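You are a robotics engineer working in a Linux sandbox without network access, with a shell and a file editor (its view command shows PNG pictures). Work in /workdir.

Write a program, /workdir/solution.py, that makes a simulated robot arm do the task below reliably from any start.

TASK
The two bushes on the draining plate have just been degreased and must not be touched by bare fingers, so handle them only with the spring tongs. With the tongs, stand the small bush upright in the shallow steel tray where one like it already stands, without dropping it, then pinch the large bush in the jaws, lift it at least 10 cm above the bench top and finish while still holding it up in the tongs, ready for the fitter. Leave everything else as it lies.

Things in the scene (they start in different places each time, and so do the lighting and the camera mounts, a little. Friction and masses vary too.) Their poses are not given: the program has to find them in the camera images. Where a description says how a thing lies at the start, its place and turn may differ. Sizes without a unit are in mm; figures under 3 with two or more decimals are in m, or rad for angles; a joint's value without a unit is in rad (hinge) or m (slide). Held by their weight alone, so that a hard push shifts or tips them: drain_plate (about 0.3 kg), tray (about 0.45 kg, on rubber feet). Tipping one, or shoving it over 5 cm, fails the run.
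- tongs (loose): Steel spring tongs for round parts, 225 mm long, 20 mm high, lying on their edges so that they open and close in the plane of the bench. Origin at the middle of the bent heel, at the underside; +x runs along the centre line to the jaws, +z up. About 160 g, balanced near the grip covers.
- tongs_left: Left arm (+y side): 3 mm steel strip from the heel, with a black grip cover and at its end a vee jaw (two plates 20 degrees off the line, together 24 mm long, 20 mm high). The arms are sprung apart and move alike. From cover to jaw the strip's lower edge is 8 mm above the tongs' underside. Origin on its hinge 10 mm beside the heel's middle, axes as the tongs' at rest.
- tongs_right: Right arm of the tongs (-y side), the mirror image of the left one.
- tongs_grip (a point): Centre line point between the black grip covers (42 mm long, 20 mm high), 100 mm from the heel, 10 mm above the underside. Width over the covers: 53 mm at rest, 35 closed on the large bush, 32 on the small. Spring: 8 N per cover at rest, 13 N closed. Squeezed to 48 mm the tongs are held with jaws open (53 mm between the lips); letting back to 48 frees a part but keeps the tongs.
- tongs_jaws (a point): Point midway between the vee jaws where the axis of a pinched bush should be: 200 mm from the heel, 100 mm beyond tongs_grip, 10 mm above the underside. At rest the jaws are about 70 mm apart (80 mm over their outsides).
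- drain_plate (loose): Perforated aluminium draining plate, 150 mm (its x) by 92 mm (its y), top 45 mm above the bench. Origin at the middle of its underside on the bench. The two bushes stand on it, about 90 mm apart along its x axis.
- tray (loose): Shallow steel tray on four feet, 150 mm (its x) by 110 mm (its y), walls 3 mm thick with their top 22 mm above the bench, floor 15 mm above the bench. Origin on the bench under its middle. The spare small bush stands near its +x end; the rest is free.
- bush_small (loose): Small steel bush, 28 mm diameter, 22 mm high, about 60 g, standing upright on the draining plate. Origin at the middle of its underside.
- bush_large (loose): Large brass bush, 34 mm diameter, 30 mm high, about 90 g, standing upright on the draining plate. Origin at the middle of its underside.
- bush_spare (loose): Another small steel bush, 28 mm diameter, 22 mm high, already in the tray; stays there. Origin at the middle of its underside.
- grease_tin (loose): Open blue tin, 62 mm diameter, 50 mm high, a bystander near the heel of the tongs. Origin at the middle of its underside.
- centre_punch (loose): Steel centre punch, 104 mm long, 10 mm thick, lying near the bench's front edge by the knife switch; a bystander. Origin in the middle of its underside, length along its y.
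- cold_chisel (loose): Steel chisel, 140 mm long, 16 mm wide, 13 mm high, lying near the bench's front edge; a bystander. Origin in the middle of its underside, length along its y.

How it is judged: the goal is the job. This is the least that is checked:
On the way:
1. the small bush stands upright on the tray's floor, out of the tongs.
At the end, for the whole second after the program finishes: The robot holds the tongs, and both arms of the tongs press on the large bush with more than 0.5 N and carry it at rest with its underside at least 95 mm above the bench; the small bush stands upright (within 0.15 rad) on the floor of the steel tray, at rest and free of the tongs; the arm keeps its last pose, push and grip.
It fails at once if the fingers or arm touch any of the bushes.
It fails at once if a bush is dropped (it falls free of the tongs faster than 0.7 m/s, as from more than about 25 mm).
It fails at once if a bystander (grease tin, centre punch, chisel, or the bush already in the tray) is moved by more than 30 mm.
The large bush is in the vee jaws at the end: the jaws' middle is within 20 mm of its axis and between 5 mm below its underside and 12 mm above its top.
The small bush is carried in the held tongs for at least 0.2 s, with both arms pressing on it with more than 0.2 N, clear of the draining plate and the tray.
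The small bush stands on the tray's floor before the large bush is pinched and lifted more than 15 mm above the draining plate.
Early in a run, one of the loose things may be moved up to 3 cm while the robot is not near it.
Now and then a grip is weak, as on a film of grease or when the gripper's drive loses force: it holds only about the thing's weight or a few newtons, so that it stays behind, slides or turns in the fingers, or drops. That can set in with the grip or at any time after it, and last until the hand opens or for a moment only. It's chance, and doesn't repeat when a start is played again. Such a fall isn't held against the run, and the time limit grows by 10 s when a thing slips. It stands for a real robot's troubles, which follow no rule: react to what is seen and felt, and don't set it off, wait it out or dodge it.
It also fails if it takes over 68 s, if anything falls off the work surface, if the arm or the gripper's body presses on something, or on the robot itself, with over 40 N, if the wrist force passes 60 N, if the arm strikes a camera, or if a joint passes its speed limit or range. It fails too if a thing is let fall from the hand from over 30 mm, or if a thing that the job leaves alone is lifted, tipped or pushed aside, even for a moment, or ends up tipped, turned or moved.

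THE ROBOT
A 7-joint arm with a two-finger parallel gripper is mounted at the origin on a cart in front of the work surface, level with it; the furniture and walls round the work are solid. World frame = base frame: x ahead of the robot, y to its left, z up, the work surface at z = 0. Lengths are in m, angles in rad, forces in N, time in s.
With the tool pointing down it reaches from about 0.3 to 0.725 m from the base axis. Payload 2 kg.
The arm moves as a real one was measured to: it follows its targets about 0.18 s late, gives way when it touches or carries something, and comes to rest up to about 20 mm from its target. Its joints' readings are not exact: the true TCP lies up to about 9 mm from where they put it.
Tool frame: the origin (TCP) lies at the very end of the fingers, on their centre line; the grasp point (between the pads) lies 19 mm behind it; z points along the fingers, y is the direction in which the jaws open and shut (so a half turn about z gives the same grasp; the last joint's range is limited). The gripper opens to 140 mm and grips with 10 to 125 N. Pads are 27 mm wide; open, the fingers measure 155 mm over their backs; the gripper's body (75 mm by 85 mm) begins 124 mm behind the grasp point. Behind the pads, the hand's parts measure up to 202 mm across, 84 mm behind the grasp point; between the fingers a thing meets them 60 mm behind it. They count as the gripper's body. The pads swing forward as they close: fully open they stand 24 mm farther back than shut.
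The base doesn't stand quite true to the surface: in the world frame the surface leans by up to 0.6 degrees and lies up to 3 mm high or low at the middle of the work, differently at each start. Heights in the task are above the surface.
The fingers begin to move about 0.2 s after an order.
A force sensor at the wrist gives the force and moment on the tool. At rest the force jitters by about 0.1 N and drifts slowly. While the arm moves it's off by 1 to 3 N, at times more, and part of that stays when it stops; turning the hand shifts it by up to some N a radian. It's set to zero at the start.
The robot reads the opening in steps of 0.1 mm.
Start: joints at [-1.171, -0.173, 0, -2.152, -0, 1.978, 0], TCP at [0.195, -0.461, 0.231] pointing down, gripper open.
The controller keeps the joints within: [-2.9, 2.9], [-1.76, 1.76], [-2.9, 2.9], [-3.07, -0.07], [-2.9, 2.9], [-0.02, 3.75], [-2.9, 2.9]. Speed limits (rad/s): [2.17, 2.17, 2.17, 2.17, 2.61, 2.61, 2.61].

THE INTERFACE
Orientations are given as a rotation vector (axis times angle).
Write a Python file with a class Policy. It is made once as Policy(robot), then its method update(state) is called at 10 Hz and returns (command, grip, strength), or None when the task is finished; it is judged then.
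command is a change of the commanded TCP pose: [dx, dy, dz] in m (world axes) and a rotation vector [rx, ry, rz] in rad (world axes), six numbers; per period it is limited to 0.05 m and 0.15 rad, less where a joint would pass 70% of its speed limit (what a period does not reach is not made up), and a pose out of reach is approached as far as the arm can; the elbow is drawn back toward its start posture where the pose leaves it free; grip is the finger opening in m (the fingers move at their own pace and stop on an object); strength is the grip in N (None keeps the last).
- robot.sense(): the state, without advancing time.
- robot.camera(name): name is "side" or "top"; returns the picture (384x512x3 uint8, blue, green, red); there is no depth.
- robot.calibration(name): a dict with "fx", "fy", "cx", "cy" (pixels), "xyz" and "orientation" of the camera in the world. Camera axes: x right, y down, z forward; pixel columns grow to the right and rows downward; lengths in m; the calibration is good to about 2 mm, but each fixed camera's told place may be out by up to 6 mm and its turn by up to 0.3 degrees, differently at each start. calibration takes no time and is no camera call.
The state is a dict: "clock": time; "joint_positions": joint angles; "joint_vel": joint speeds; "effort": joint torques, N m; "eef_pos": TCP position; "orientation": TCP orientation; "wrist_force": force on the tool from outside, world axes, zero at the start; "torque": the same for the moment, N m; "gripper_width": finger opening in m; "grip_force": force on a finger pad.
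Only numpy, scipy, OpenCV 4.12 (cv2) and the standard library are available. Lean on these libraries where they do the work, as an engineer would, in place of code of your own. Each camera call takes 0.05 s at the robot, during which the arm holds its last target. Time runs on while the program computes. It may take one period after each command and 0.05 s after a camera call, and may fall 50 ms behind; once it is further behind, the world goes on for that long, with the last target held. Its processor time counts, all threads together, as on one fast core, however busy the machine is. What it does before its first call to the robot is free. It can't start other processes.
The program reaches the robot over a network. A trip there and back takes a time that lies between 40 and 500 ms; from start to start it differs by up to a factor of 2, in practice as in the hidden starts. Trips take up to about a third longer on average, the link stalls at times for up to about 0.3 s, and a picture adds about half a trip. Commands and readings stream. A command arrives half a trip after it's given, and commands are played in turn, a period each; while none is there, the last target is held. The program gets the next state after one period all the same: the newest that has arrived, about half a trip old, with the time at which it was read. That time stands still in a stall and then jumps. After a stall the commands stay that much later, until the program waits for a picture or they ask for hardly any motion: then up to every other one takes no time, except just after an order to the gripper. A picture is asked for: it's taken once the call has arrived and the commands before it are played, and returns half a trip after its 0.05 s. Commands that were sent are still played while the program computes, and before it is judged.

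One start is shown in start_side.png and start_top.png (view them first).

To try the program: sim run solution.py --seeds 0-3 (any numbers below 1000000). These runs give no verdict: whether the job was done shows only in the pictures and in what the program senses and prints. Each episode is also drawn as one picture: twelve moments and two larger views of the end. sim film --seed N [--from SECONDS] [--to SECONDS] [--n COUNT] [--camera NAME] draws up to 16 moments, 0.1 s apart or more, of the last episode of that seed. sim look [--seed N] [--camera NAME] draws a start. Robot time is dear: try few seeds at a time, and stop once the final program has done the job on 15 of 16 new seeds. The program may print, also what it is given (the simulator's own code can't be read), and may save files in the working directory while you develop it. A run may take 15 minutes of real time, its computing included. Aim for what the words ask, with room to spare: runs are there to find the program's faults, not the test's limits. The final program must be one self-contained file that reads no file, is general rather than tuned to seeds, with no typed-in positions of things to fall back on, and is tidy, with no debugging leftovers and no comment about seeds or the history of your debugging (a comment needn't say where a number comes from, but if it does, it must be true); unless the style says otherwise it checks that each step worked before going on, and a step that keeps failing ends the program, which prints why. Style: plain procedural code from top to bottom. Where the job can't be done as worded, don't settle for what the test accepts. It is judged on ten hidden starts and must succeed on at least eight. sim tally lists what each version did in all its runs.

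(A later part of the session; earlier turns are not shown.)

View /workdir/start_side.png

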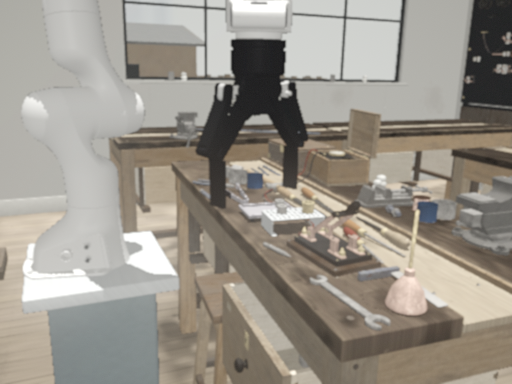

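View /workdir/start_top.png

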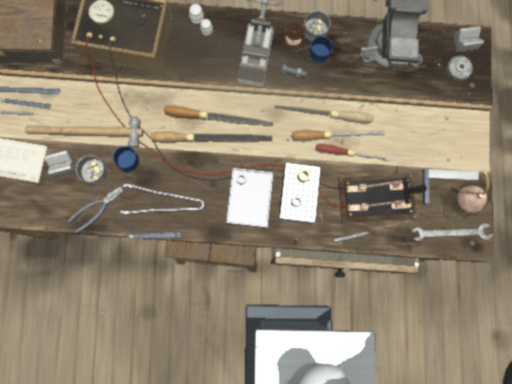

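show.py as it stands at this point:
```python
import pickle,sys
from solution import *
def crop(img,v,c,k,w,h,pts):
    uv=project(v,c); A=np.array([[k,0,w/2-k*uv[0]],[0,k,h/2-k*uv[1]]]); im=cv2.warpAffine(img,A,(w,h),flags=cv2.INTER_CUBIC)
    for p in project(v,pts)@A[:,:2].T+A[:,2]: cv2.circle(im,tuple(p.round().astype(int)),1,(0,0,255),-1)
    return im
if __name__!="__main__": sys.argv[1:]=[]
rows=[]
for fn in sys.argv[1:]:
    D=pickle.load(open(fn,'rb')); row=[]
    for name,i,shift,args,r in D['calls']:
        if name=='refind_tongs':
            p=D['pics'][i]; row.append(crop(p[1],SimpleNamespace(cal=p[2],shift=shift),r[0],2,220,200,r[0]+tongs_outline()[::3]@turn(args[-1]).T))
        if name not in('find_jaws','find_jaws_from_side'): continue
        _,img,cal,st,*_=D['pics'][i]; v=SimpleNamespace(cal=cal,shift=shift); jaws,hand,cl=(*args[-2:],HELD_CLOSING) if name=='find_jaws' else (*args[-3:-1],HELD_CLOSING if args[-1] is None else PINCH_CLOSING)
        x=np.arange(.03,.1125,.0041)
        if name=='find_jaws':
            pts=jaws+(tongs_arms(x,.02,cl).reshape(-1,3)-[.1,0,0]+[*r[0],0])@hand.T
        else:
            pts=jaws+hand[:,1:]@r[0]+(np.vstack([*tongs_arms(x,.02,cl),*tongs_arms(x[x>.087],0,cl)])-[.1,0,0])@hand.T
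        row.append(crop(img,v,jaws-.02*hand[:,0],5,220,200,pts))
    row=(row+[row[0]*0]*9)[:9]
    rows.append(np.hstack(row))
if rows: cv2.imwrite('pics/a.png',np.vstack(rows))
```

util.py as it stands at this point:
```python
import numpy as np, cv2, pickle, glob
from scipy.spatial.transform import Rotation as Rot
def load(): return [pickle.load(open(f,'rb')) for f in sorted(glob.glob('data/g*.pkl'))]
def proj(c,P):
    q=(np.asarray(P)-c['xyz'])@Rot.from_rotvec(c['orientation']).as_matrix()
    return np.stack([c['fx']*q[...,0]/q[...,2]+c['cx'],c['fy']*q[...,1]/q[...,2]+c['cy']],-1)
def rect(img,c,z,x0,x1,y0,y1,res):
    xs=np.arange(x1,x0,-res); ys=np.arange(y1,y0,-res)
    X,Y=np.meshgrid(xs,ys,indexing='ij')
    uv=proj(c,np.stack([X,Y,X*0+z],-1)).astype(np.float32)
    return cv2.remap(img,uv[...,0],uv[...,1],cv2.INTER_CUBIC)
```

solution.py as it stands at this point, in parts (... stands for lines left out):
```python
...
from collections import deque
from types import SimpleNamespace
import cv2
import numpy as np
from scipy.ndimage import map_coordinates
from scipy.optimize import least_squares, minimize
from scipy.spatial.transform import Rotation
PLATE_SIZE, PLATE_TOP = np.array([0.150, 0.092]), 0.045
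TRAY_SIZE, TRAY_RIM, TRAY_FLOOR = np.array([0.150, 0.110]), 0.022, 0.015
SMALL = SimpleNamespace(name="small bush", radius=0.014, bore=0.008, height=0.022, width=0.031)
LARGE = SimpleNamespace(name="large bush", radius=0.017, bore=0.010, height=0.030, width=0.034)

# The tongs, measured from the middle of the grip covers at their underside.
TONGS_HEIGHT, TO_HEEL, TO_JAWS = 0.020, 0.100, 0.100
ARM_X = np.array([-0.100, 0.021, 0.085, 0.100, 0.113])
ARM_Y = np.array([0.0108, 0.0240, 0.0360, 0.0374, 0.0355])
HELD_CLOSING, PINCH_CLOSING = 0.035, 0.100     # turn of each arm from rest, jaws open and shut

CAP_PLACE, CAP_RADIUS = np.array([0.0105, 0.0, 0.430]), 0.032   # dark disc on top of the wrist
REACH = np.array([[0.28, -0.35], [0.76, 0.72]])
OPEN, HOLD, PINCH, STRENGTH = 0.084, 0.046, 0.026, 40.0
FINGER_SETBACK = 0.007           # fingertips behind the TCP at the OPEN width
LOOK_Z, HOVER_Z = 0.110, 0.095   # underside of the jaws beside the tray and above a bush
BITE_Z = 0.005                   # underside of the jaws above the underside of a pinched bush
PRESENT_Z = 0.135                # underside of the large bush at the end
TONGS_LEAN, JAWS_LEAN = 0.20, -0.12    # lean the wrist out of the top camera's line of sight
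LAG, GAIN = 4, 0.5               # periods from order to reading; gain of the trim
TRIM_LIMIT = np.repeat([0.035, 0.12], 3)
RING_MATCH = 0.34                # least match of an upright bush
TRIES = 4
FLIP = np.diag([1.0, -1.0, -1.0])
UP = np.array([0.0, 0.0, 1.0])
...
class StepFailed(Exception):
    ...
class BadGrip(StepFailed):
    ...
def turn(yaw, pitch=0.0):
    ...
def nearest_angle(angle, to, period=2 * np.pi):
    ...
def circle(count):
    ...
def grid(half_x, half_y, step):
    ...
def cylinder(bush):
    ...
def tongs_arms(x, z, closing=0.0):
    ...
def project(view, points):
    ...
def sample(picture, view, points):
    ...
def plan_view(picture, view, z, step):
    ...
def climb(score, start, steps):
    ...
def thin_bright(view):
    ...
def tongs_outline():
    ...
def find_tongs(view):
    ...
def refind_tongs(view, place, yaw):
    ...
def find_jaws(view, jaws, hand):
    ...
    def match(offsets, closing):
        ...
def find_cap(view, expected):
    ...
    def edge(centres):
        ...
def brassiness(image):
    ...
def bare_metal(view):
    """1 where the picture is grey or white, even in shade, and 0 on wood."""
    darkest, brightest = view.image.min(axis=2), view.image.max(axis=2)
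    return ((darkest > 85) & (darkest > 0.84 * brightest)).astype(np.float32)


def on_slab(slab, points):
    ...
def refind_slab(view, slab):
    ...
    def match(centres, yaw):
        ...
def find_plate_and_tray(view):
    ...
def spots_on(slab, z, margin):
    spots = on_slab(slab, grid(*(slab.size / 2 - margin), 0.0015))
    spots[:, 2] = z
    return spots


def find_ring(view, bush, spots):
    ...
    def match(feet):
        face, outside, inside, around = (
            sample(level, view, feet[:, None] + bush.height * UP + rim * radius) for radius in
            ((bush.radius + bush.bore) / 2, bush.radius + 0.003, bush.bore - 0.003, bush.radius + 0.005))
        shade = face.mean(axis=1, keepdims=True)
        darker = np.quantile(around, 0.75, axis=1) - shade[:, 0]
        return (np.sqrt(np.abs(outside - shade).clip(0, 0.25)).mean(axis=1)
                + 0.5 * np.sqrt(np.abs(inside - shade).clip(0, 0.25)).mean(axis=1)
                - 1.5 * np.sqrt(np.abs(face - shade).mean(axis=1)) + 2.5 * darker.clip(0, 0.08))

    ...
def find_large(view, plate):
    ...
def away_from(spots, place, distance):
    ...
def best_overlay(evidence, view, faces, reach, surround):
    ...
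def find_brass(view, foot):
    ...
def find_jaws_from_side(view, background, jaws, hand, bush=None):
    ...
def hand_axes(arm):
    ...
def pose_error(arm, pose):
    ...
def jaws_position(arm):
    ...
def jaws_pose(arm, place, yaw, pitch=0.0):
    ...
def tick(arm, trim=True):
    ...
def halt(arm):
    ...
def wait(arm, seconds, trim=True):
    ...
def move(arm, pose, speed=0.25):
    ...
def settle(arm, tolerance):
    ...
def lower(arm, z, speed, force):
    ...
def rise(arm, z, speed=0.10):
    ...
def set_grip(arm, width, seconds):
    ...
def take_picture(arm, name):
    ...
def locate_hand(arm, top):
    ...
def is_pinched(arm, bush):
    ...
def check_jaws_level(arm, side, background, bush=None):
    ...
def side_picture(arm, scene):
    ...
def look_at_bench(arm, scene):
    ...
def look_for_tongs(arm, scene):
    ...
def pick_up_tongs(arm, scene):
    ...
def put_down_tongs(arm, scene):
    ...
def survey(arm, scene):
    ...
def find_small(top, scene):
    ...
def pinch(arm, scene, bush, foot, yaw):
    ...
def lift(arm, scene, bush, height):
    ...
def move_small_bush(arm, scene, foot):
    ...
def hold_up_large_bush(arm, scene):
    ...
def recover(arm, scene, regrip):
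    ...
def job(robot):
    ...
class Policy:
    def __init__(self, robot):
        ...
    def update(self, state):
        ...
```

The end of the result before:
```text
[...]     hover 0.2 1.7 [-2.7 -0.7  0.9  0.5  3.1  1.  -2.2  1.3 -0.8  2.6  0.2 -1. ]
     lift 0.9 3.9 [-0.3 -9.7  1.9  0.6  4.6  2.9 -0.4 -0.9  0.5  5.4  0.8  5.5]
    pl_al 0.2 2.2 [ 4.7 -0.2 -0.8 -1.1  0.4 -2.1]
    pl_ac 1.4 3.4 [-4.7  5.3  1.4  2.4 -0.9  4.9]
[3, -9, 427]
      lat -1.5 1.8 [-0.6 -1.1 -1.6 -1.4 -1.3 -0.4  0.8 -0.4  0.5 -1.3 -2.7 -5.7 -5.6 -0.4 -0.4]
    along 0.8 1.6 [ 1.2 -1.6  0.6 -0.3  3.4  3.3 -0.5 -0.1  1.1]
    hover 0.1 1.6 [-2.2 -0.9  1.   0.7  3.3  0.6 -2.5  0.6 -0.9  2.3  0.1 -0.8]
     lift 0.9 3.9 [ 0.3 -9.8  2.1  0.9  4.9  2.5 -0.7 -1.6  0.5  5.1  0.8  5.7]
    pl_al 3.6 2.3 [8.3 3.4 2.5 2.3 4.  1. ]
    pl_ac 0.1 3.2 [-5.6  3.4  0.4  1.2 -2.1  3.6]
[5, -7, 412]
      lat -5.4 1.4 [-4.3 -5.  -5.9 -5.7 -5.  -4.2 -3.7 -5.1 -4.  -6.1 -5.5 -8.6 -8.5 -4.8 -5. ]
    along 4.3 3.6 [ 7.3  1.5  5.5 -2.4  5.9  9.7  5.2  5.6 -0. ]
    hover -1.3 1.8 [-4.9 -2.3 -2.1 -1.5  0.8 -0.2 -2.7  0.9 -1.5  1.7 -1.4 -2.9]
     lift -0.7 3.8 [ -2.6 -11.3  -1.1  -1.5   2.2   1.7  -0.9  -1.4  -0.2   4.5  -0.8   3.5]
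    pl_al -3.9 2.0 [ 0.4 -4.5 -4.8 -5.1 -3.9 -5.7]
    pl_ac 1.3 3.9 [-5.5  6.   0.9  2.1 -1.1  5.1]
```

```bash
cd /workdir; cat > sv.py <<'E'
import pickle,sys
from solution import *
from show import crop
ims=[]
for fn in open(sys.argv[1] if 0 else 'cur.txt').read().split():
    D=pickle.load(open(fn,'rb'))
    for i in [c[1] for c in D['calls'] if c[0]=='find_jaws'][:2]:
        p=D['pics'][i]; v=SimpleNamespace(cal=p[2],shift=np.zeros(2))
        rings=[c for c in D['calls'] if c[0]=='find_ring' and c[1]==i]
        pts=np.vstack([c[-1][0]+c[3][0].height*UP+circle(10)*(c[3][0].radius+.004) for c in rings])
        ims.append(crop(p[1],v,np.array([.5,.13,.03]),3.6,480,330,pts))
while len(ims)%4: ims.append(ims[0]*0)
cv2.imwrite('pics/b.png',np.vstack([np.hstack(ims[i:i+4]) for i in range(0,len(ims),4)]))
E
cat runs2.txt > cur.txt; python3 sv.py
```

View /workdir/pics/b.png

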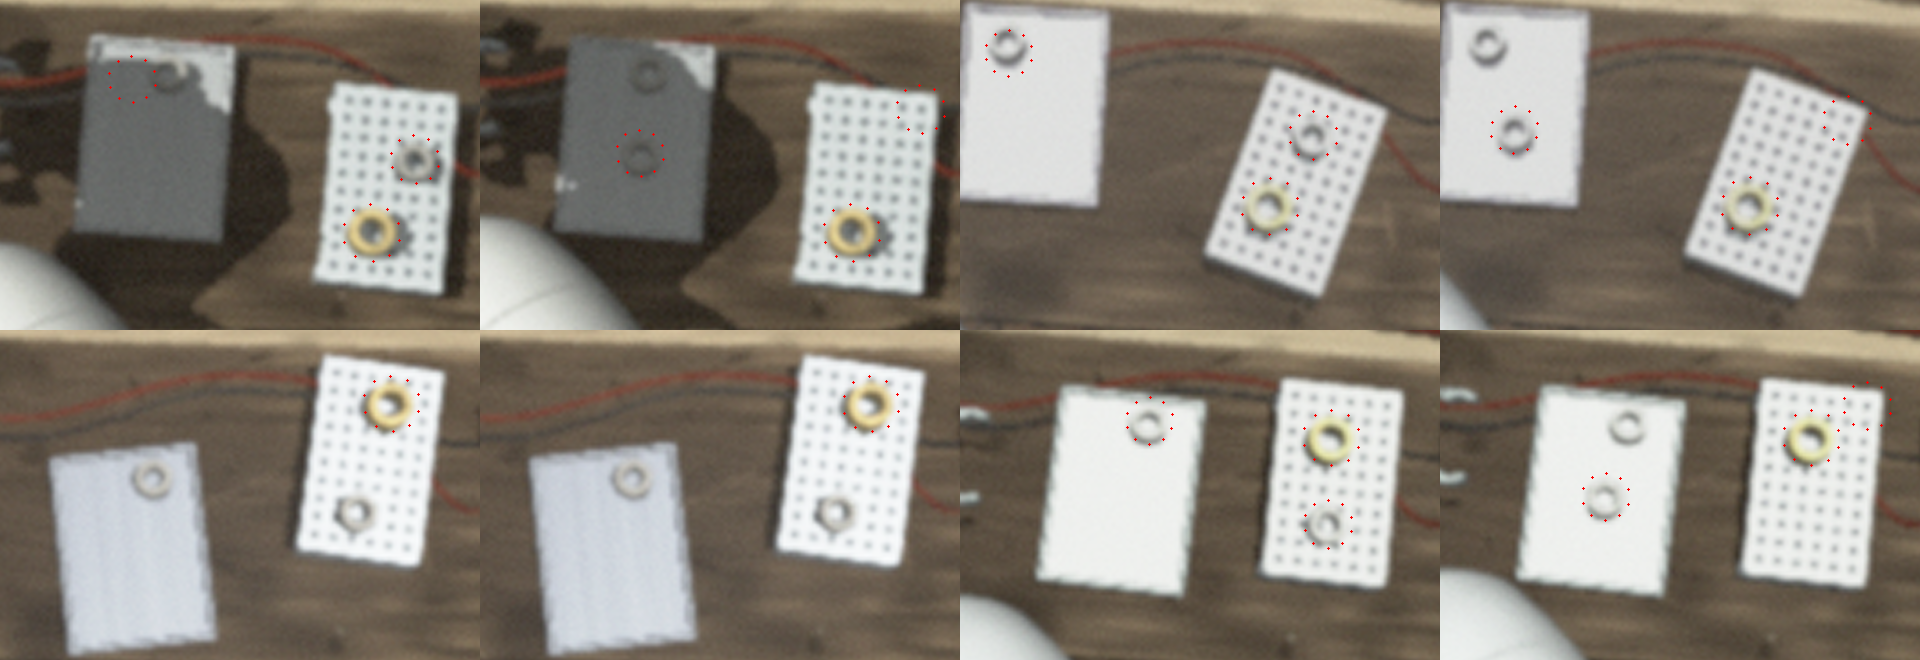

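```bash
cd /workdir; cat > ring.py <<'E'
import pickle,sys
from solution import *
from util import load
np.set_printoptions(precision=2,suppress=True,linewidth=220)
V=lambda im,c:SimpleNamespace(image=im.astype(np.float32),cal=c,shift=np.zeros(2))
rim=circle(24)
def feats(v,feet,bush=SMALL):
    level=np.log(v.image[...,0]+10); warm=np.log(v.image[...,2]+10)-level
    S=lambda im,r:sample(im,v,feet[:,None]+bush.height*UP+rim*r)
    mid=(bush.radius+bush.bore)/2
    face,out,ins,ar=[S(level,r) for r in(mid,bush.radius+.003,bush.bore-.003,bush.radius+.005)]
    sh=face.mean(1,keepdims=True)
    return np.c_[np.sqrt(np.abs(out-sh).clip(0,.25)).mean(1),np.sqrt(np.abs(ins-sh).clip(0,.25)).mean(1),np.sqrt(np.abs(face-sh).mean(1)),(np.quantile(ar,.75,axis=1)-sh[:,0]).clip(0,.08),(np.median(S(warm,mid),axis=1)-np.median(S(warm,bush.radius+.005),axis=1)).clip(0,.03)]
items=[]
def add(v,pl,tr,L,truth,tag):
    for sp in(away_from(spots_on(pl,PLATE_TOP,.012),L,.035),spots_on(tr,TRAY_FLOOR,.017)):
        F=feats(v,sp); d=np.linalg.norm(sp[:,None,:2]-np.array(truth)[:,:2],axis=2); items.append((F,d,tag))
def base(v):
    pl,tr=find_plate_and_tray(v); L=find_large(v,pl)[0]
    return pl,tr,L,[find_ring(v,SMALL,away_from(spots_on(pl,PLATE_TOP,.012),L,.035))[0],find_ring(v,SMALL,spots_on(tr,TRAY_FLOOR,.017))[0]]
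for k,d in enumerate(load()):
    v=V(d['top'],d['top_cal']); add(v,*base(v),'g%d'%k)
for fn in open('runs.txt').read().split()[1:]+open('runs2.txt').read().split():
    D=pickle.load(open(fn,'rb')); p=D['pics'][0]; pl,tr,L,T=base(V(p[1],p[2]))
    for n,i in enumerate([c[1] for c in D['calls'] if c[0]=='find_jaws'][:2]):
        p=D['pics'][i]; rings=[c[-1][0] for c in D['calls'] if c[0]=='find_ring' and c[1]==i]
        add(V(p[1],p[2]),pl,tr,L,T if n==0 or len(rings)<3 else [T[1],rings[-1]],fn[-8:-4]+str(n))
pickle.dump(items,open('items.pkl','wb'))
E
python3 ring.py; cat > ring2.py <<'E'
import pickle,numpy as np
items=pickle.load(open('items.pkl','rb'))
for w in([1,.5,-1.5,2.5,0],[1,1,-1.5,2.5,0],[1,1,-1.5,2.5,5],[1,1,-1.5,1.5,8],[.7,1,-1.3,1.5,6],[1,1.3,-2,2.5,7]):
    T=[];Fa=[];err=[]
    for F,d,tag in items:
        s=F@w
        for k in range(d.shape[1]):
            if d[:,k].min()<.002:
                m=d[:,k]<.010; T.append((round(s[m].max(),2),tag)); err.append(d[m,k][s[m].argmax()])
        Fa.append((round(s[d.min(1)>.006].max(),2),tag))
    print(w,'true',[(float(a),b) for a,b in sorted(T)[:5]],'med',np.median([t[0] for t in T]),'\n      false',[(float(a),b) for a,b in sorted(Fa)[-5:]],'err',np.round(np.sort(err)[-3:]*1e3,1))
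E
python3 ring2.py
```

```text
[1, 0.5, -1.5, 2.5, 0] true [(0.34, '73900'), (0.38, 'g11'), (0.39, 'g3'), (0.4, 'g11'), (0.4, 'g4')] med 0.48 
      false [(0.49, '47770'), (0.49, '47771'), (0.49, 'g9'), (0.5, '16740'), (0.51, '16741')] err [7.8 7.8 9.1]
[1, 1, -1.5, 2.5, 0] true [(0.47, '73900'), (0.55, 'g11'), (0.55, 'g3'), (0.58, '32881'), (0.58, 'g11')] med 0.69 
      false [(0.69, '16741'), (0.7, '47771'), (0.7, 'g0'), (0.71, '47770'), (0.71, 'g9')] err [6.4 6.8 9.1]
[1, 1, -1.5, 2.5, 5] true [(0.59, 'g11'), (0.6, '73900'), (0.62, 'g11'), (0.62, 'g3'), (0.63, 'g13')] med 0.775 
      false [(0.82, '47771'), (0.83, '11190'), (0.83, '11191'), (0.84, 'g0'), (0.85, '47770')] err [8.4 9.5 9.6]
[1, 1, -1.5, 1.5, 8] true [(0.54, 'g11'), (0.57, 'g11'), (0.59, 'g13'), (0.59, 'g3'), (0.6, 'g6')] med 0.77 
      false [(0.84, '11190'), (0.84, '11191'), (0.84, 'g1'), (0.85, '47770'), (0.85, 'g0')] err [9.5 9.6 9.6]
[0.7, 1, -1.3, 1.5, 6] true [(0.47, 'g11'), (0.49, '73900'), (0.49, 'g11'), (0.49, 'g3'), (0.5, 'g13')] med 0.65 
      false [(0.7, '11191'), (0.7, '32880'), (0.71, '47770'), (0.71, 'g0'), (0.72, 'g1')] err [9.6 9.6 9.6]
[1, 1.3, -2, 2.5, 7] true [(0.62, '73900'), (0.62, 'g11'), (0.62, 'g11'), (0.63, 'g3'), (0.67, 'g13')] med 0.85 
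      false [(0.87, 'g7'), (0.89, 'g0'), (0.9, '47770'), (0.91, '32880'), (0.92, 'g1')] err [9.6 9.6 9.6]
```

```bash
cd /workdir; cat > ring3.py <<'E'
import pickle,numpy as np
np.set_printoptions(precision=2,suppress=True)
items=pickle.load(open('items.pkl','rb')); w=[1,.5,-1.5,2.5,0]
for n,(F,d,tag) in enumerate(items):
    s=F@w; dm=d.min(1); i=s.argmax(); far=dm>.005; j=np.where(far)[0][s[far].argmax()]
    if dm[i]>.002 or s[j]>s[i]-.08: print(tag,n%2,'best %.2f d%.1f'%(s[i],dm[i]*1e3),F[i],'other %.2f d%.1f'%(s[j],dm[j]*1e3),F[j])
E
python3 ring3.py
```

```text
g0 1 best 0.48 d0.9 [0.33 0.37 0.15 0.08 0.03] other 0.48 d5.4 [0.5  0.46 0.3  0.08 0.03]
g1 1 best 0.48 d0.0 [0.43 0.4  0.23 0.08 0.02] other 0.45 d10.1 [0.33 0.37 0.17 0.08 0.03]
g3 0 best 0.47 d0.0 [0.46 0.44 0.27 0.08 0.02] other 0.46 d5.4 [0.26 0.36 0.12 0.08 0.03]
g3 1 best 0.39 d0.4 [0.35 0.33 0.21 0.08 0.01] other 0.32 d5.1 [0.21 0.24 0.12 0.07 0.02]
g4 0 best 0.40 d0.8 [0.25 0.34 0.09 0.05 0.03] other 0.39 d6.1 [0.43 0.44 0.31 0.08 0.02]
g4 1 best 0.46 d1.1 [0.3  0.36 0.12 0.06 0.03] other 0.43 d6.8 [0.48 0.43 0.31 0.08 0.02]
g5 1 best 0.42 d0.4 [0.39 0.35 0.23 0.08 0.02] other 0.35 d6.1 [0.23 0.3  0.14 0.07 0.02]
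g6 0 best 0.45 d0.0 [0.29 0.38 0.14 0.07 0.  ] other 0.42 d7.6 [0.47 0.42 0.31 0.08 0.  ]
g6 1 best 0.48 d0.4 [0.42 0.38 0.22 0.08 0.  ] other 0.46 d9.6 [0.34 0.36 0.17 0.08 0.  ]
g7 1 best 0.46 d0.8 [0.46 0.44 0.28 0.08 0.03] other 0.45 d6.8 [0.27 0.33 0.11 0.07 0.03]
g8 0 best 0.44 d0.9 [0.3  0.33 0.14 0.08 0.03] other 0.40 d6.6 [0.42 0.38 0.28 0.08 0.03]
g8 1 best 0.49 d0.6 [0.46 0.43 0.26 0.08 0.03] other 0.47 d5.9 [0.29 0.34 0.12 0.08 0.03]
g9 0 best 0.44 d0.9 [0.32 0.35 0.17 0.08 0.03] other 0.41 d11.3 [0.39 0.38 0.25 0.08 0.01]
g9 1 best 0.54 d0.6 [0.33 0.45 0.12 0.06 0.03] other 0.49 d13.2 [0.47 0.44 0.26 0.08 0.  ]
g10 0 best 0.46 d0.8 [0.31 0.32 0.14 0.08 0.03] other 0.44 d5.1 [0.47 0.43 0.29 0.08 0.02]
g10 1 best 0.44 d1.1 [0.37 0.34 0.2  0.08 0.03] other 0.37 d5.4 [0.23 0.27 0.13 0.08 0.03]
g11 0 best 0.38 d0.9 [0.27 0.27 0.12 0.06 0.01] other 0.35 d5.7 [0.41 0.4  0.3  0.08 0.01]
g11 1 best 0.40 d0.4 [0.39 0.36 0.25 0.08 0.01] other 0.36 d7.8 [0.25 0.31 0.1  0.04 0.01]
g12 0 best 0.48 d0.9 [0.37 0.45 0.21 0.08 0.03] other 0.44 d19.9 [0.42 0.34 0.24 0.08 0.  ]
g12 1 best 0.52 d0.6 [0.38 0.49 0.21 0.08 0.03] other 0.45 d22.6 [0.43 0.32 0.23 0.08 0.  ]
g13 0 best 0.42 d0.4 [0.29 0.29 0.13 0.08 0.01] other 0.41 d5.9 [0.39 0.35 0.23 0.08 0.  ]
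g13 1 best 0.45 d1.1 [0.27 0.34 0.13 0.08 0.03] other 0.44 d6.7 [0.41 0.34 0.22 0.08 0.01]
32880 0 best 0.50 d0.0 [0.48 0.47 0.27 0.08 0.03] other 0.49 d5.4 [0.31 0.4  0.14 0.08 0.03]
32880 1 best 0.46 d0.4 [0.41 0.38 0.23 0.08 0.02] other 0.40 d6.6 [0.24 0.31 0.12 0.08 0.03]
32881 0 best 0.26 d257.5 [0.36 0.26 0.29 0.08 0.  ] other 0.26 d257.5 [0.36 0.26 0.29 0.08 0.  ]
32881 1 best 0.46 d0.4 [0.41 0.38 0.23 0.08 0.02] other 0.41 d7.1 [0.26 0.32 0.13 0.07 0.03]
11190 0 best 0.48 d0.8 [0.27 0.36 0.11 0.07 0.03] other 0.42 d6.1 [0.47 0.48 0.32 0.08 0.03]
11190 1 best 0.51 d1.0 [0.33 0.37 0.14 0.08 0.03] other 0.45 d6.8 [0.49 0.46 0.32 0.08 0.03]
11191 0 best 0.26 d178.6 [0.38 0.29 0.3  0.08 0.  ] other 0.26 d178.6 [0.38 0.29 0.3  0.08 0.  ]
11191 1 best 0.51 d1.1 [0.34 0.38 0.14 0.08 0.03] other 0.45 d6.8 [0.49 0.47 0.32 0.08 0.03]
32641 0 best 0.32 d222.7 [0.37 0.27 0.26 0.08 0.  ] other 0.32 d222.7 [0.37 0.27 0.26 0.08 0.  ]
73900 1 best 0.34 d28.5 [0.23 0.11 0.09 0.08 0.  ] other 0.34 d28.5 [0.23 0.11 0.09 0.08 0.  ]
73901 0 best 0.27 d204.8 [0.36 0.2  0.21 0.05 0.  ] other 0.27 d204.8 [0.36 0.2  0.21 0.05 0.  ]
73901 1 best 0.47 d2.6 [0.31 0.31 0.13 0.08 0.03] other 0.44 d6.4 [0.38 0.31 0.2  0.08 0.03]
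81680 0 best 0.50 d0.0 [0.32 0.39 0.14 0.08 0.01] other 0.42 d9.1 [0.43 0.37 0.26 0.08 0.  ]
81680 1 best 0.50 d0.4 [0.44 0.39 0.22 0.08 0.  ] other 0.48 d11.0 [0.33 0.39 0.17 0.08 0.01]
81681 0 best 0.30 d250.0 [0.37 0.26 0.27 0.08 0.  ] other 0.30 d250.0 [0.37 0.26 0.27 0.08 0.  ]
81681 1 best 0.56 d0.3 [0.34 0.38 0.11 0.08 0.  ] other 0.48 d9.6 [0.37 0.37 0.18 0.08 0.  ]
47770 0 best 0.53 d0.7 [0.39 0.36 0.16 0.08 0.03] other 0.49 d6.5 [0.48 0.43 0.27 0.08 0.03]
47771 0 best 0.54 d0.7 [0.39 0.36 0.16 0.08 0.03] other 0.49 d6.5 [0.48 0.43 0.27 0.08 0.02]
47771 1 best 0.50 d1.1 [0.42 0.37 0.21 0.08 0.03] other 0.43 d6.6 [0.29 0.34 0.16 0.08 0.03]
16740 0 best 0.49 d0.7 [0.33 0.35 0.15 0.08 0.02] other 0.41 d5.7 [0.47 0.45 0.32 0.08 0.01]
16740 1 best 0.50 d7.8 [0.32 0.36 0.13 0.08 0.01] other 0.50 d7.8 [0.32 0.36 0.13 0.08 0.01]
16741 0 best 0.28 d180.3 [0.39 0.28 0.29 0.07 0.  ] other 0.28 d180.3 [0.39 0.28 0.29 0.07 0.  ]
16741 1 best 0.51 d7.8 [0.32 0.36 0.13 0.08 0.01] other 0.51 d7.8 [0.32 0.36 0.13 0.08 0.01]
```

```bash
cd /workdir; cat > gen.py <<'E'
import pickle,sys
from solution import *
from util import load
from scipy.special import erf
np.set_printoptions(precision=1,suppress=True,linewidth=220)
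V=lambda im,c:SimpleNamespace(image=im.astype(np.float32),cal=c,shift=np.zeros(2))
def genfit(v,foot,bush,bore=None):
    bore=bore or bush.bore
    top=foot+bush.height*UP
    G=grid(.030,.030,.00125)[:,:2]; n=int(round(len(G)**.5))
    I=sample(v.image[...,0],v,top+np.c_[G,0*G[:,0]])
    par=((v.cal['xyz']-top)[:2]/(v.cal['xyz'][2]-foot[2]))*bush.height
    def caps(a,b,r):
        ab=b-a; t=np.clip((G-a)@ab/(ab@ab+1e-12),0,1); return np.clip((r-np.linalg.norm(G-a-t[:,None]*ab,axis=1))/.00125+.5,0,1)
    W=(np.linalg.norm(G,axis=1)<.027)
    def model(p):
        c=p[:2]*1e-3; L=p[2:4]*1e-3
        T=caps(c,c,bush.radius); B=caps(c,c,bore); body=caps(c,c+par,bush.radius); fl=B*caps(c+par,c+par,bore)
        sh=caps(c+par,c+par+L,bush.radius); lit=fl*caps(c+par+L,c+par+L,bore)
        A=np.stack([T-B,body-T,B-fl,fl-lit+sh*(1-body),lit+(1-sh)*(1-body)],-1).reshape(n,n,5)
        A=np.dstack([cv2.GaussianBlur(A[...,k].copy(),(0,0),1.7) for k in range(5)]).reshape(-1,5)
        A=np.c_[A[:,0],A[:,1]+A[:,2],A[:,3],A[:,4]]
        x=np.linalg.lstsq(A[W],I[W],rcond=None)[0]; return A@x,x
    best=None
    for c in([0,0],[4,0],[-4,0],[0,4],[0,-4]):
      for L in([5,0],[-5,0],[0,5],[0,-5]):
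        o=least_squares(lambda p:(model(p)[0]-I)[W],np.r_[c,L]+.01,diff_step=None,loss='soft_l1',f_scale=10,max_nfev=25)
        if best is None or o.cost<best.cost: best=o
    m,x=model(best.x)
    return foot+np.r_[best.x[:2]*1e-3,0],best.x,x,best.cost,np.vstack([I.reshape(n,n),m.reshape(n,n)])
if __name__=='__main__':
  out=[];ims=[]
  views=[V(d['top'],d['top_cal']) for d in load()]
  for v in views:
    pl,tr=find_plate_and_tray(v); L=find_large(v,pl)[0]
    S=find_ring(v,SMALL,away_from(spots_on(pl,PLATE_TOP,.012),L,.035))[0]; P=find_ring(v,SMALL,spots_on(tr,TRAY_FLOOR,.017))[0]
    r=[genfit(v,f,b) for f,b in((L,LARGE),(S,SMALL),(P,SMALL))]
    print(*[q[1] for q in r],r[1][2]); out.append((v,pl,tr,[q[0] for q in r])); ims.append(np.vstack([q[4] for q in r]))
  pickle.dump(out,open('truth.pkl','wb'))
  cv2.imwrite('pics/a.png',cv2.resize(np.clip((np.hstack(ims)-80)*255/175,0,255).astype(np.uint8),None,fx=2.8,fy=2.8))
E
time python3 gen.py
```

View /workdir/pics/a.png

```text
[ 0.3 -0.8  1.5 -4.1] [ 2.1 -2.4  4.5  0.8] [-5.5 -2.8 26.2  7.2] [203.  170.7 223.6 245.9]
[ 0.6  0.1 -3.8  6.4] [ 0.3 -0.3 -3.1  3.8] [10.5 -4.5 -3.5  2.9] [222.  117.2 127.5 232.7]
[  2.   -1.7  -1.7 -16.3] [ -0.1   0.1  -1.  -10.8] [ 1.1 -0.4 -1.9 -9.8] [203.9 141.8 133.9 237.1]
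[ 0.7  0.8  3.5 -3.8] [ 4.2 -4.   0.8 -0.9] [6.1 1.1 0.6 0. ] [225.4 148.5 725.2 246.1]
[ 0.6 -0.6  5.  -4. ] [-0.2  0.   0.6 -0.6] [ 0.7  0.  39.7 -0.9] [237.7 131.  680.1 240.7]
[-0.1 -0.3  1.8  2.2] [ 3.8 -2.1 -1.9  3.3] [ 5.4 -0.7  1.1  3.4] [234.9 236.5  95.4 245.7]
[-0.4  0.2 -4.   0.3] [ 0.7  0.  -2.8  0.4] [10.2  2.5 -3.5 -0.6] [223.7 126.6 153.3 225.9]
[-0.2  0.5  0.5 -0.6] [ 0.9 -0.1  0.1  1.9] [ 6.9  0.6 45.5  2.5] [217.4 122.7 152.5 233.2]
[ 0.   0.4  3.9 -3.4] [ 0.   0.9  3.5 -1.6] [ 6.5  1.2  0.8 -2.4] [233.  148.1 312.4 248.3]
[ 0.2 -0.2 -5.7 -0.1] [ 0.1 -0.2 -6.  -0.4] [  -2.     0.  1563.8 -127. ] [229.6 120.2 158.4 234. ]
[ 1.  -0.4  1.2  2.9] [ 1.4 -0.4  0.8  1.9] [-0.7 -0.4 38.3  6.6] [239.5 177.4 100.4 253.4]
[-0.2  1.   0.9 -0.6] [ 0.4 -0.5 -0.   0.5] [ 6.2 -1.7 -0.4 -0.7] [244.8 184.8 -31.6 248.4]
[ -0.3  -1.2 -13.8 -10.7] [  1.3   0.  -11.4  -9.8] [-3.  -2.8 73.5 -0.3] [214.1 135.6 156.9 237. ]
[ 0.3  0.9  4.9 -3. ] [-0.7 -0.1  1.2  3. ] [-0.1 -0.3 39.5  1.7] [236.6 159.2 228.6 251.6]

real	3m47.202s
user	3m46.800s
sys	0m0.696s
```

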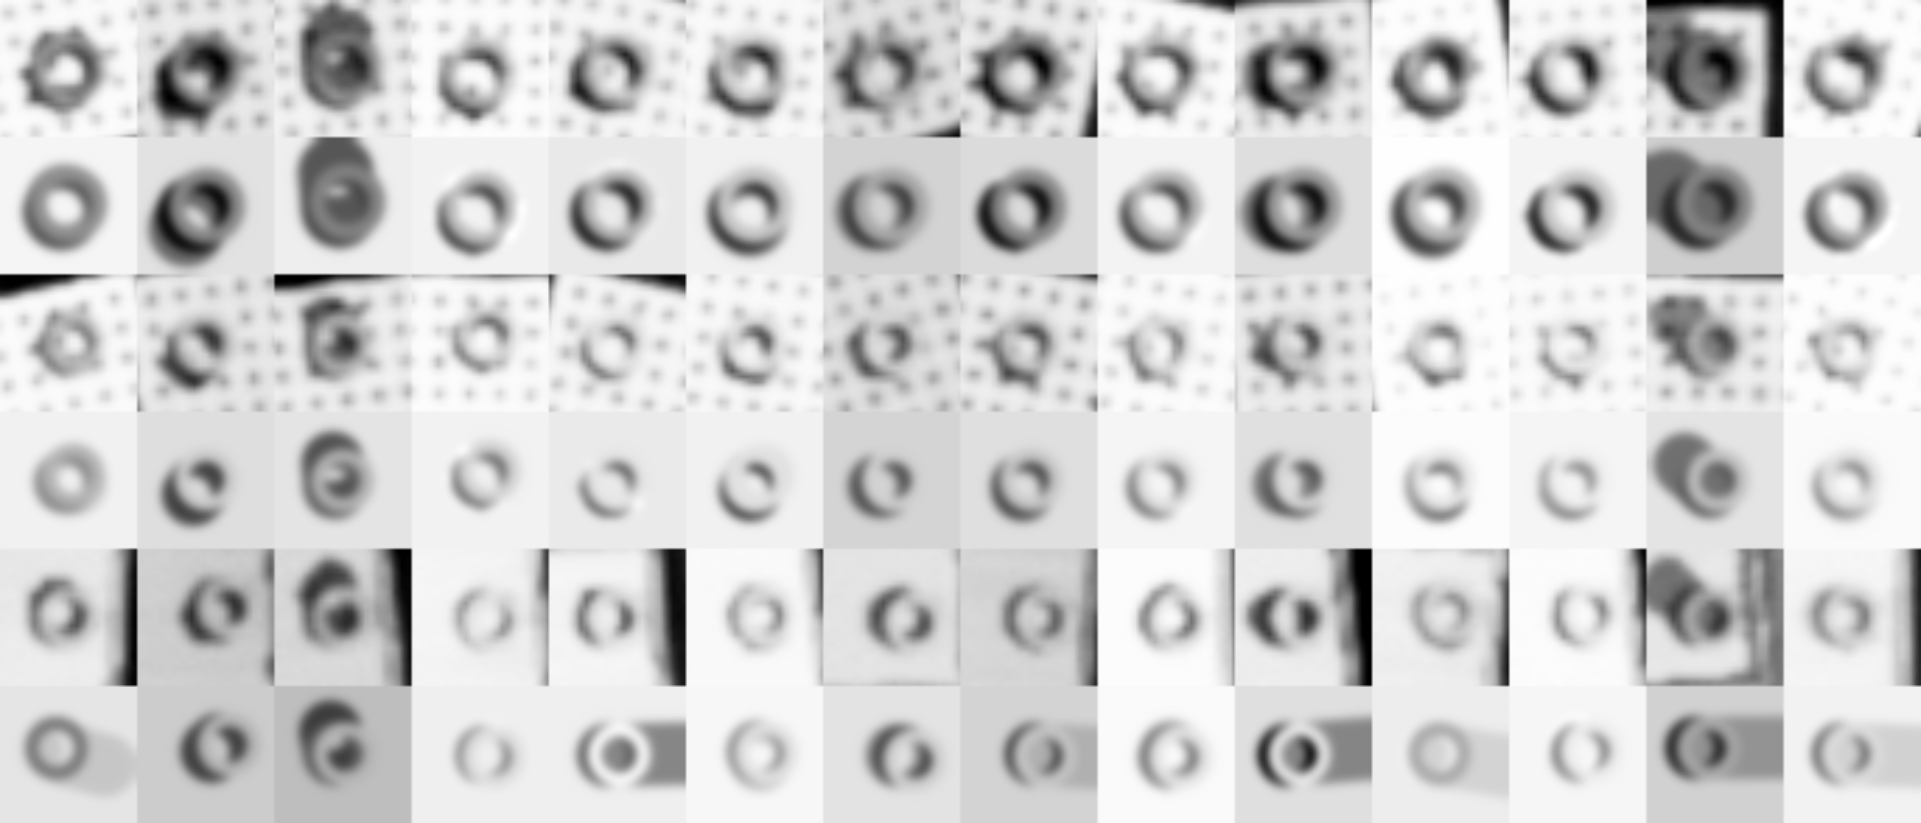

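```bash
cd /workdir; cat > ring4.py <<'E'
import pickle
from solution import *
np.set_printoptions(precision=1,suppress=True,linewidth=220)
T=pickle.load(open('truth.pkl','rb')); rim=circle(24)
def feats(v,feet,bush):
    level=np.log(v.image[...,0]+10)
    S=lambda im,r:sample(im,v,feet[:,None]+bush.height*UP+rim*r)
    mid=(bush.radius+bush.bore)/2
    face,out,ins,ar=[S(level,r) for r in(mid,bush.radius+.003,bush.bore-.003,bush.radius+.005)]
    sh=face.mean(1,keepdims=True)
    return np.c_[np.sqrt(np.abs(out-sh).clip(0,.25)).mean(1),np.sqrt(np.abs(ins-sh).clip(0,.25)).mean(1),np.sqrt(np.abs(face-sh).mean(1)),(np.quantile(ar,.75,axis=1)-sh[:,0]).clip(0,.08)]
G=grid(.015,.015,.0005)
F=[[feats(v,t[k]+G,b) for v,pl,tr,t in T] for k,b in enumerate((LARGE,SMALL,SMALL))]
for w in([1,.5,-1.5,2.5],[1,.5,-2.5,2.5],[1,1,-3,2.5],[1,1,-3,0],[1,1,-4,2.5],[.5,1,-3,1]):
    print(w)
    for k in range(3):
        E=[];M=[]
        for f in F[k]:
            s=f@w; i=s.argmax(); E.append(np.linalg.norm(G[i])*1e3); M.append(s[i]-s[np.linalg.norm(G-G[i],axis=1)>.0045].max())
        print('   ',np.array(E),(np.array(M)*100).round().astype(int))
E
python3 ring4.py
```

```text
[1, 0.5, -1.5, 2.5]
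    [ 1.1  0.5  2.5  1.1  0.7  0.5 11.4  0.5  0.5  0.   1.1  1.1  1.1  1. ] [14 24 12  4  4 13  0 22  6 14 25 12 18 15]
    [3.2 0.7 1.  0.7 0.5 4.  0.5 1.  0.7 0.5 1.6 0.5 1.5 0.5] [14 16 11  1  1  9  3 12  5  4  2  2 12  0]
    [6.3 0.7 1.1 6.1 0.  5.5 0.5 6.5 6.6 2.  1.1 6.3 3.9 0.5] [ 1  0  8  6  4  5  1  1  2  7  9  2 11  4]
[1, 0.5, -2.5, 2.5]
    [1.1 0.5 2.5 1.1 0.7 0.5 0.  0.5 0.5 0.  1.1 1.1 1.1 1. ] [28 38 17  9  9 26  4 34 17 26 38 26 27 31]
    [2.9 0.7 1.  0.7 0.7 4.  0.7 0.5 0.5 0.5 1.6 0.7 1.5 0.5] [ 9 27 21 16 17 30 16 28 18 12 17 18 17  9]
    [6.3 0.7 1.5 0.5 0.  0.7 0.5 0.  1.  2.  1.1 1.6 4.6 0.5] [16  9 18  3 23  5  9 12 12 22  2 14 15 15]
[1, 1, -3, 2.5]
    [1.  0.5 2.5 1.1 0.7 0.5 0.  0.5 0.5 0.  1.1 1.1 1.1 1. ] [33 46 23 12 11 29  6 39 23 32 44 31 35 37]
    [3.2 0.7 1.  0.7 0.7 4.  0.5 0.5 0.7 0.5 1.6 0.5 1.  0.5] [19 27 25 20 22 33 21 32 22 16 20 22 27 10]
    [6.3 0.7 1.1 0.7 0.  0.7 0.5 0.  1.  2.  1.1 1.6 4.6 0. ] [19 13 26  7 30  7 12 15 15 29  2 20 22 20]
[1, 1, -3, 0]
    [1.  0.5 2.5 1.1 0.7 0.5 0.  0.5 0.5 0.  1.1 1.1 1.1 1. ] [33 46 23 12 11 29  6 39 23 32 44 29 35 37]
    [3.2 0.7 1.  0.7 0.7 4.  0.5 0.5 0.7 0.5 1.6 0.5 1.  0.5] [19 22 25 20 25 27 25 32 18 10 20 22 27 10]
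    [6.3 2.2 1.1 0.7 0.  0.5 1.  2.5 1.  2.5 6.7 1.6 4.6 0. ] [19 17 26 13 29  7 13 19 15 31  2 26 22 20]
[1, 1, -4, 2.5]
    [1.1 0.5 2.5 1.  0.7 0.  0.  0.5 0.5 0.  1.1 1.1 1.1 1. ] [45 61 28 14 16 41 11 51 32 44 57 38 44 46]
    [2.9 0.7 1.  0.7 0.7 4.  0.5 0.5 0.7 0.5 1.6 0.5 1.5 0.5] [12 35 35 35 32 42 30 41 30 21 28 33 32 20]
    [6.3 0.7 1.5 0.7 0.  0.7 0.  0.  1.  2.  5.4 1.6 4.6 0. ] [32 17 36 14 38 15 19 25 28 43  5 31 25 29]
[0.5, 1, -3, 1]
    [1.  0.5 2.5 1.  0.7 0.  0.  0.5 0.5 0.  1.1 1.1 1.1 1. ] [34 46 22 12 13 29 10 37 26 33 41 27 34 33]
    [2.9 0.7 0.5 0.7 0.7 4.  0.5 0.5 0.7 0.5 1.6 0.5 1.  0.5] [10 21 32 29 25 27 24 28 19 11 22 21 28 15]
    [6.3 1.4 1.1 0.7 0.  0.7 1.  0.5 1.  2.  6.7 1.6 4.6 0. ] [22 20 32 15 29 14 17 24 21 36  7 26 22 23]
```

```bash
cd /workdir; python3 - <<'E'
s=open('solution.py').read()
def rep(a,b):
    global s
    assert a in s,a
    s=s.replace(a,b)
rep("+ 0.5 * np.sqrt(np.abs(inside","+ 1.7 * np.sqrt(np.abs(inside")
rep("- 1.5 * np.sqrt(np.abs(face","- 3.2 * np.sqrt(np.abs(face")
rep("np.array([0.0105, 0.0, 0.430]), 0.032","np.array([0.0045, -0.008, 0.422]), 0.032")
rep("darkest > 85","darkest > 78")
rep("margin), 0.0015))","margin), 0.0012))")
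open('solution.py','w').write(s)
E
cat > ring5.py <<'E'
import pickle,time
from solution import *
np.set_printoptions(precision=2,suppress=True,linewidth=220)
V=lambda im,c:SimpleNamespace(image=im.astype(np.float32),cal=c,shift=np.zeros(2))
def go(v,pl,tr,t=None):
    L,sl=find_large(v,pl); o=[sl]; e=[]
    for k,sp in enumerate((away_from(spots_on(pl,PLATE_TOP,.012),L,.035),spots_on(tr,TRAY_FLOOR,.017))):
        S,s=find_ring(v,SMALL,sp); S2,s2=find_ring(v,SMALL,away_from(sp,S,.025)); o+=[s,s2]
        if k==1: o.append(find_ring(v,SMALL,away_from(away_from(sp,S,.025),S2,.025))[1])
        e.append(S)
    e=[L]+e
    print(np.array(o),'' if t is None else np.linalg.norm(np.array(e)-t,axis=1)*1e3); return np.array(e)
for v,pl,tr,t in pickle.load(open('truth.pkl','rb')): go(v,pl,tr,np.array(t))
for fn in open('runs.txt').read().split()+open('runs2.txt').read().split():
    D=pickle.load(open(fn,'rb')); p=D['pics'][0]; v=V(p[1],p[2]); pl,tr=find_plate_and_tray(v); print(fn); t=go(v,pl,tr)
    for i in [c[1] for c in D['calls'] if c[0]=='find_jaws'][:2]:
        p=D['pics'][i]; go(V(p[1],p[2]),pl,tr,t)
E
python3 ring5.py
```

```text
[0.83 0.61 0.18 0.7  0.16 0.1 ] [1.06 2.99 6.15]
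[0.97 0.85 0.21 0.72 0.19 0.13] [0.36 0.6  2.37]
[0.64 0.82 0.18 0.82 0.16 0.15] [2.44 0.14 1.22]
[0.64 0.72 0.18 0.49 0.17 0.16] [0.93 0.56 0.64]
[0.67 0.66 0.19 0.71 0.12 0.11] [0.73 0.73 0.28]
[0.75 0.81 0.19 0.52 0.16 0.1 ] [0.29 4.2  0.57]
[0.65 0.7  0.22 0.69 0.12 0.14] [0.25 0.29 0.27]
[0.87 0.76 0.22 0.68 0.14 0.15] [0.44 0.95 0.41]
[0.76 0.62 0.18 0.69 0.13 0.12] [0.45 0.97 0.89]
[0.92 0.62 0.21 0.92 0.19 0.16] [0.42 0.16 2.09]
[0.95 0.66 0.19 0.56 0.14 0.14] [1.24 1.29 1.25]
[0.78 0.57 0.17 0.61 0.14 0.1 ] [1.18 0.61 1.39]
[0.64 0.67 0.21 0.77 0.44 0.19] [1.33 1.03 4.53]
[0.87 0.55 0.17 0.7  0.17 0.11] [1.03 0.96 0.34]
data/r16134276.pkl
[0.64 0.83 0.18 0.81 0.16 0.15] 
[0.63 0.84 0.24 0.31 0.29 0.23] [ 0.    0.4  41.21]
[0.65 0.85 0.23 0.81 0.32 0.3 ] [0.4  0.   0.27]
data/r16133288.pkl
[0.65 0.72 0.18 0.49 0.17 0.16] 
[0.7  0.78 0.24 0.58 0.19 0.18] [0.26 0.57 0.89]
[0.73 0.28 0.23 0.59 0.61 0.2 ] [1.15 9.45 0.4 ]
data/r16141119.pkl
[0.67 0.66 0.19 0.71 0.12 0.11] 
[0.7  0.77 0.22 0.76 0.19 0.13] [0.26 0.46 0.  ]
[0.73 0.21 0.21 0.74 0.7  0.18] [ 0.33 45.2   0.  ]
data/r16133264.pkl
[0.75 0.8  0.19 0.52 0.16 0.1 ] 
[0.77 0.82 0.21 0.59 0.18 0.17] [0.28 0.   5.7 ]
[0.79 0.2  0.2  0.61 0.6  0.17] [ 0.3  29.28 67.06]
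data/r16357390.pkl
[0.64 0.83 0.18 0.81 0.16 0.15] 
[0.66 0.84 0.24 0.35 0.26 0.1 ] [ 0.    0.   27.56]
[0.64 0.28 0.25 0.66 0.64 0.15] [ 0.   28.82 64.1 ]
data/r16358168.pkl
[0.65 0.7  0.22 0.69 0.12 0.12] 
[0.65 0.77 0.24 0.68 0.15 0.14] [0.21 0.4  0.8 ]
[0.68 0.24 0.25 0.83 0.69 0.14] [ 0.27 40.69 73.24]
data/r16374777.pkl
[0.95 0.65 0.19 0.56 0.14 0.14] 
[0.97 0.71 0.2  0.65 0.16 0.14] [0.16 0.   0.4 ]
[0.99 0.73 0.21 0.64 0.19 0.15] [0.24 0.4  0.  ]
data/r16341674.pkl
[0.78 0.57 0.17 0.61 0.14 0.1 ] 
[0.85 0.68 0.22 0.77 0.16 0.12] [1. 0. 0.]
[0.85 0.23 0.19 0.76 0.67 0.15] [ 1.15 29.46  0.  ]
```

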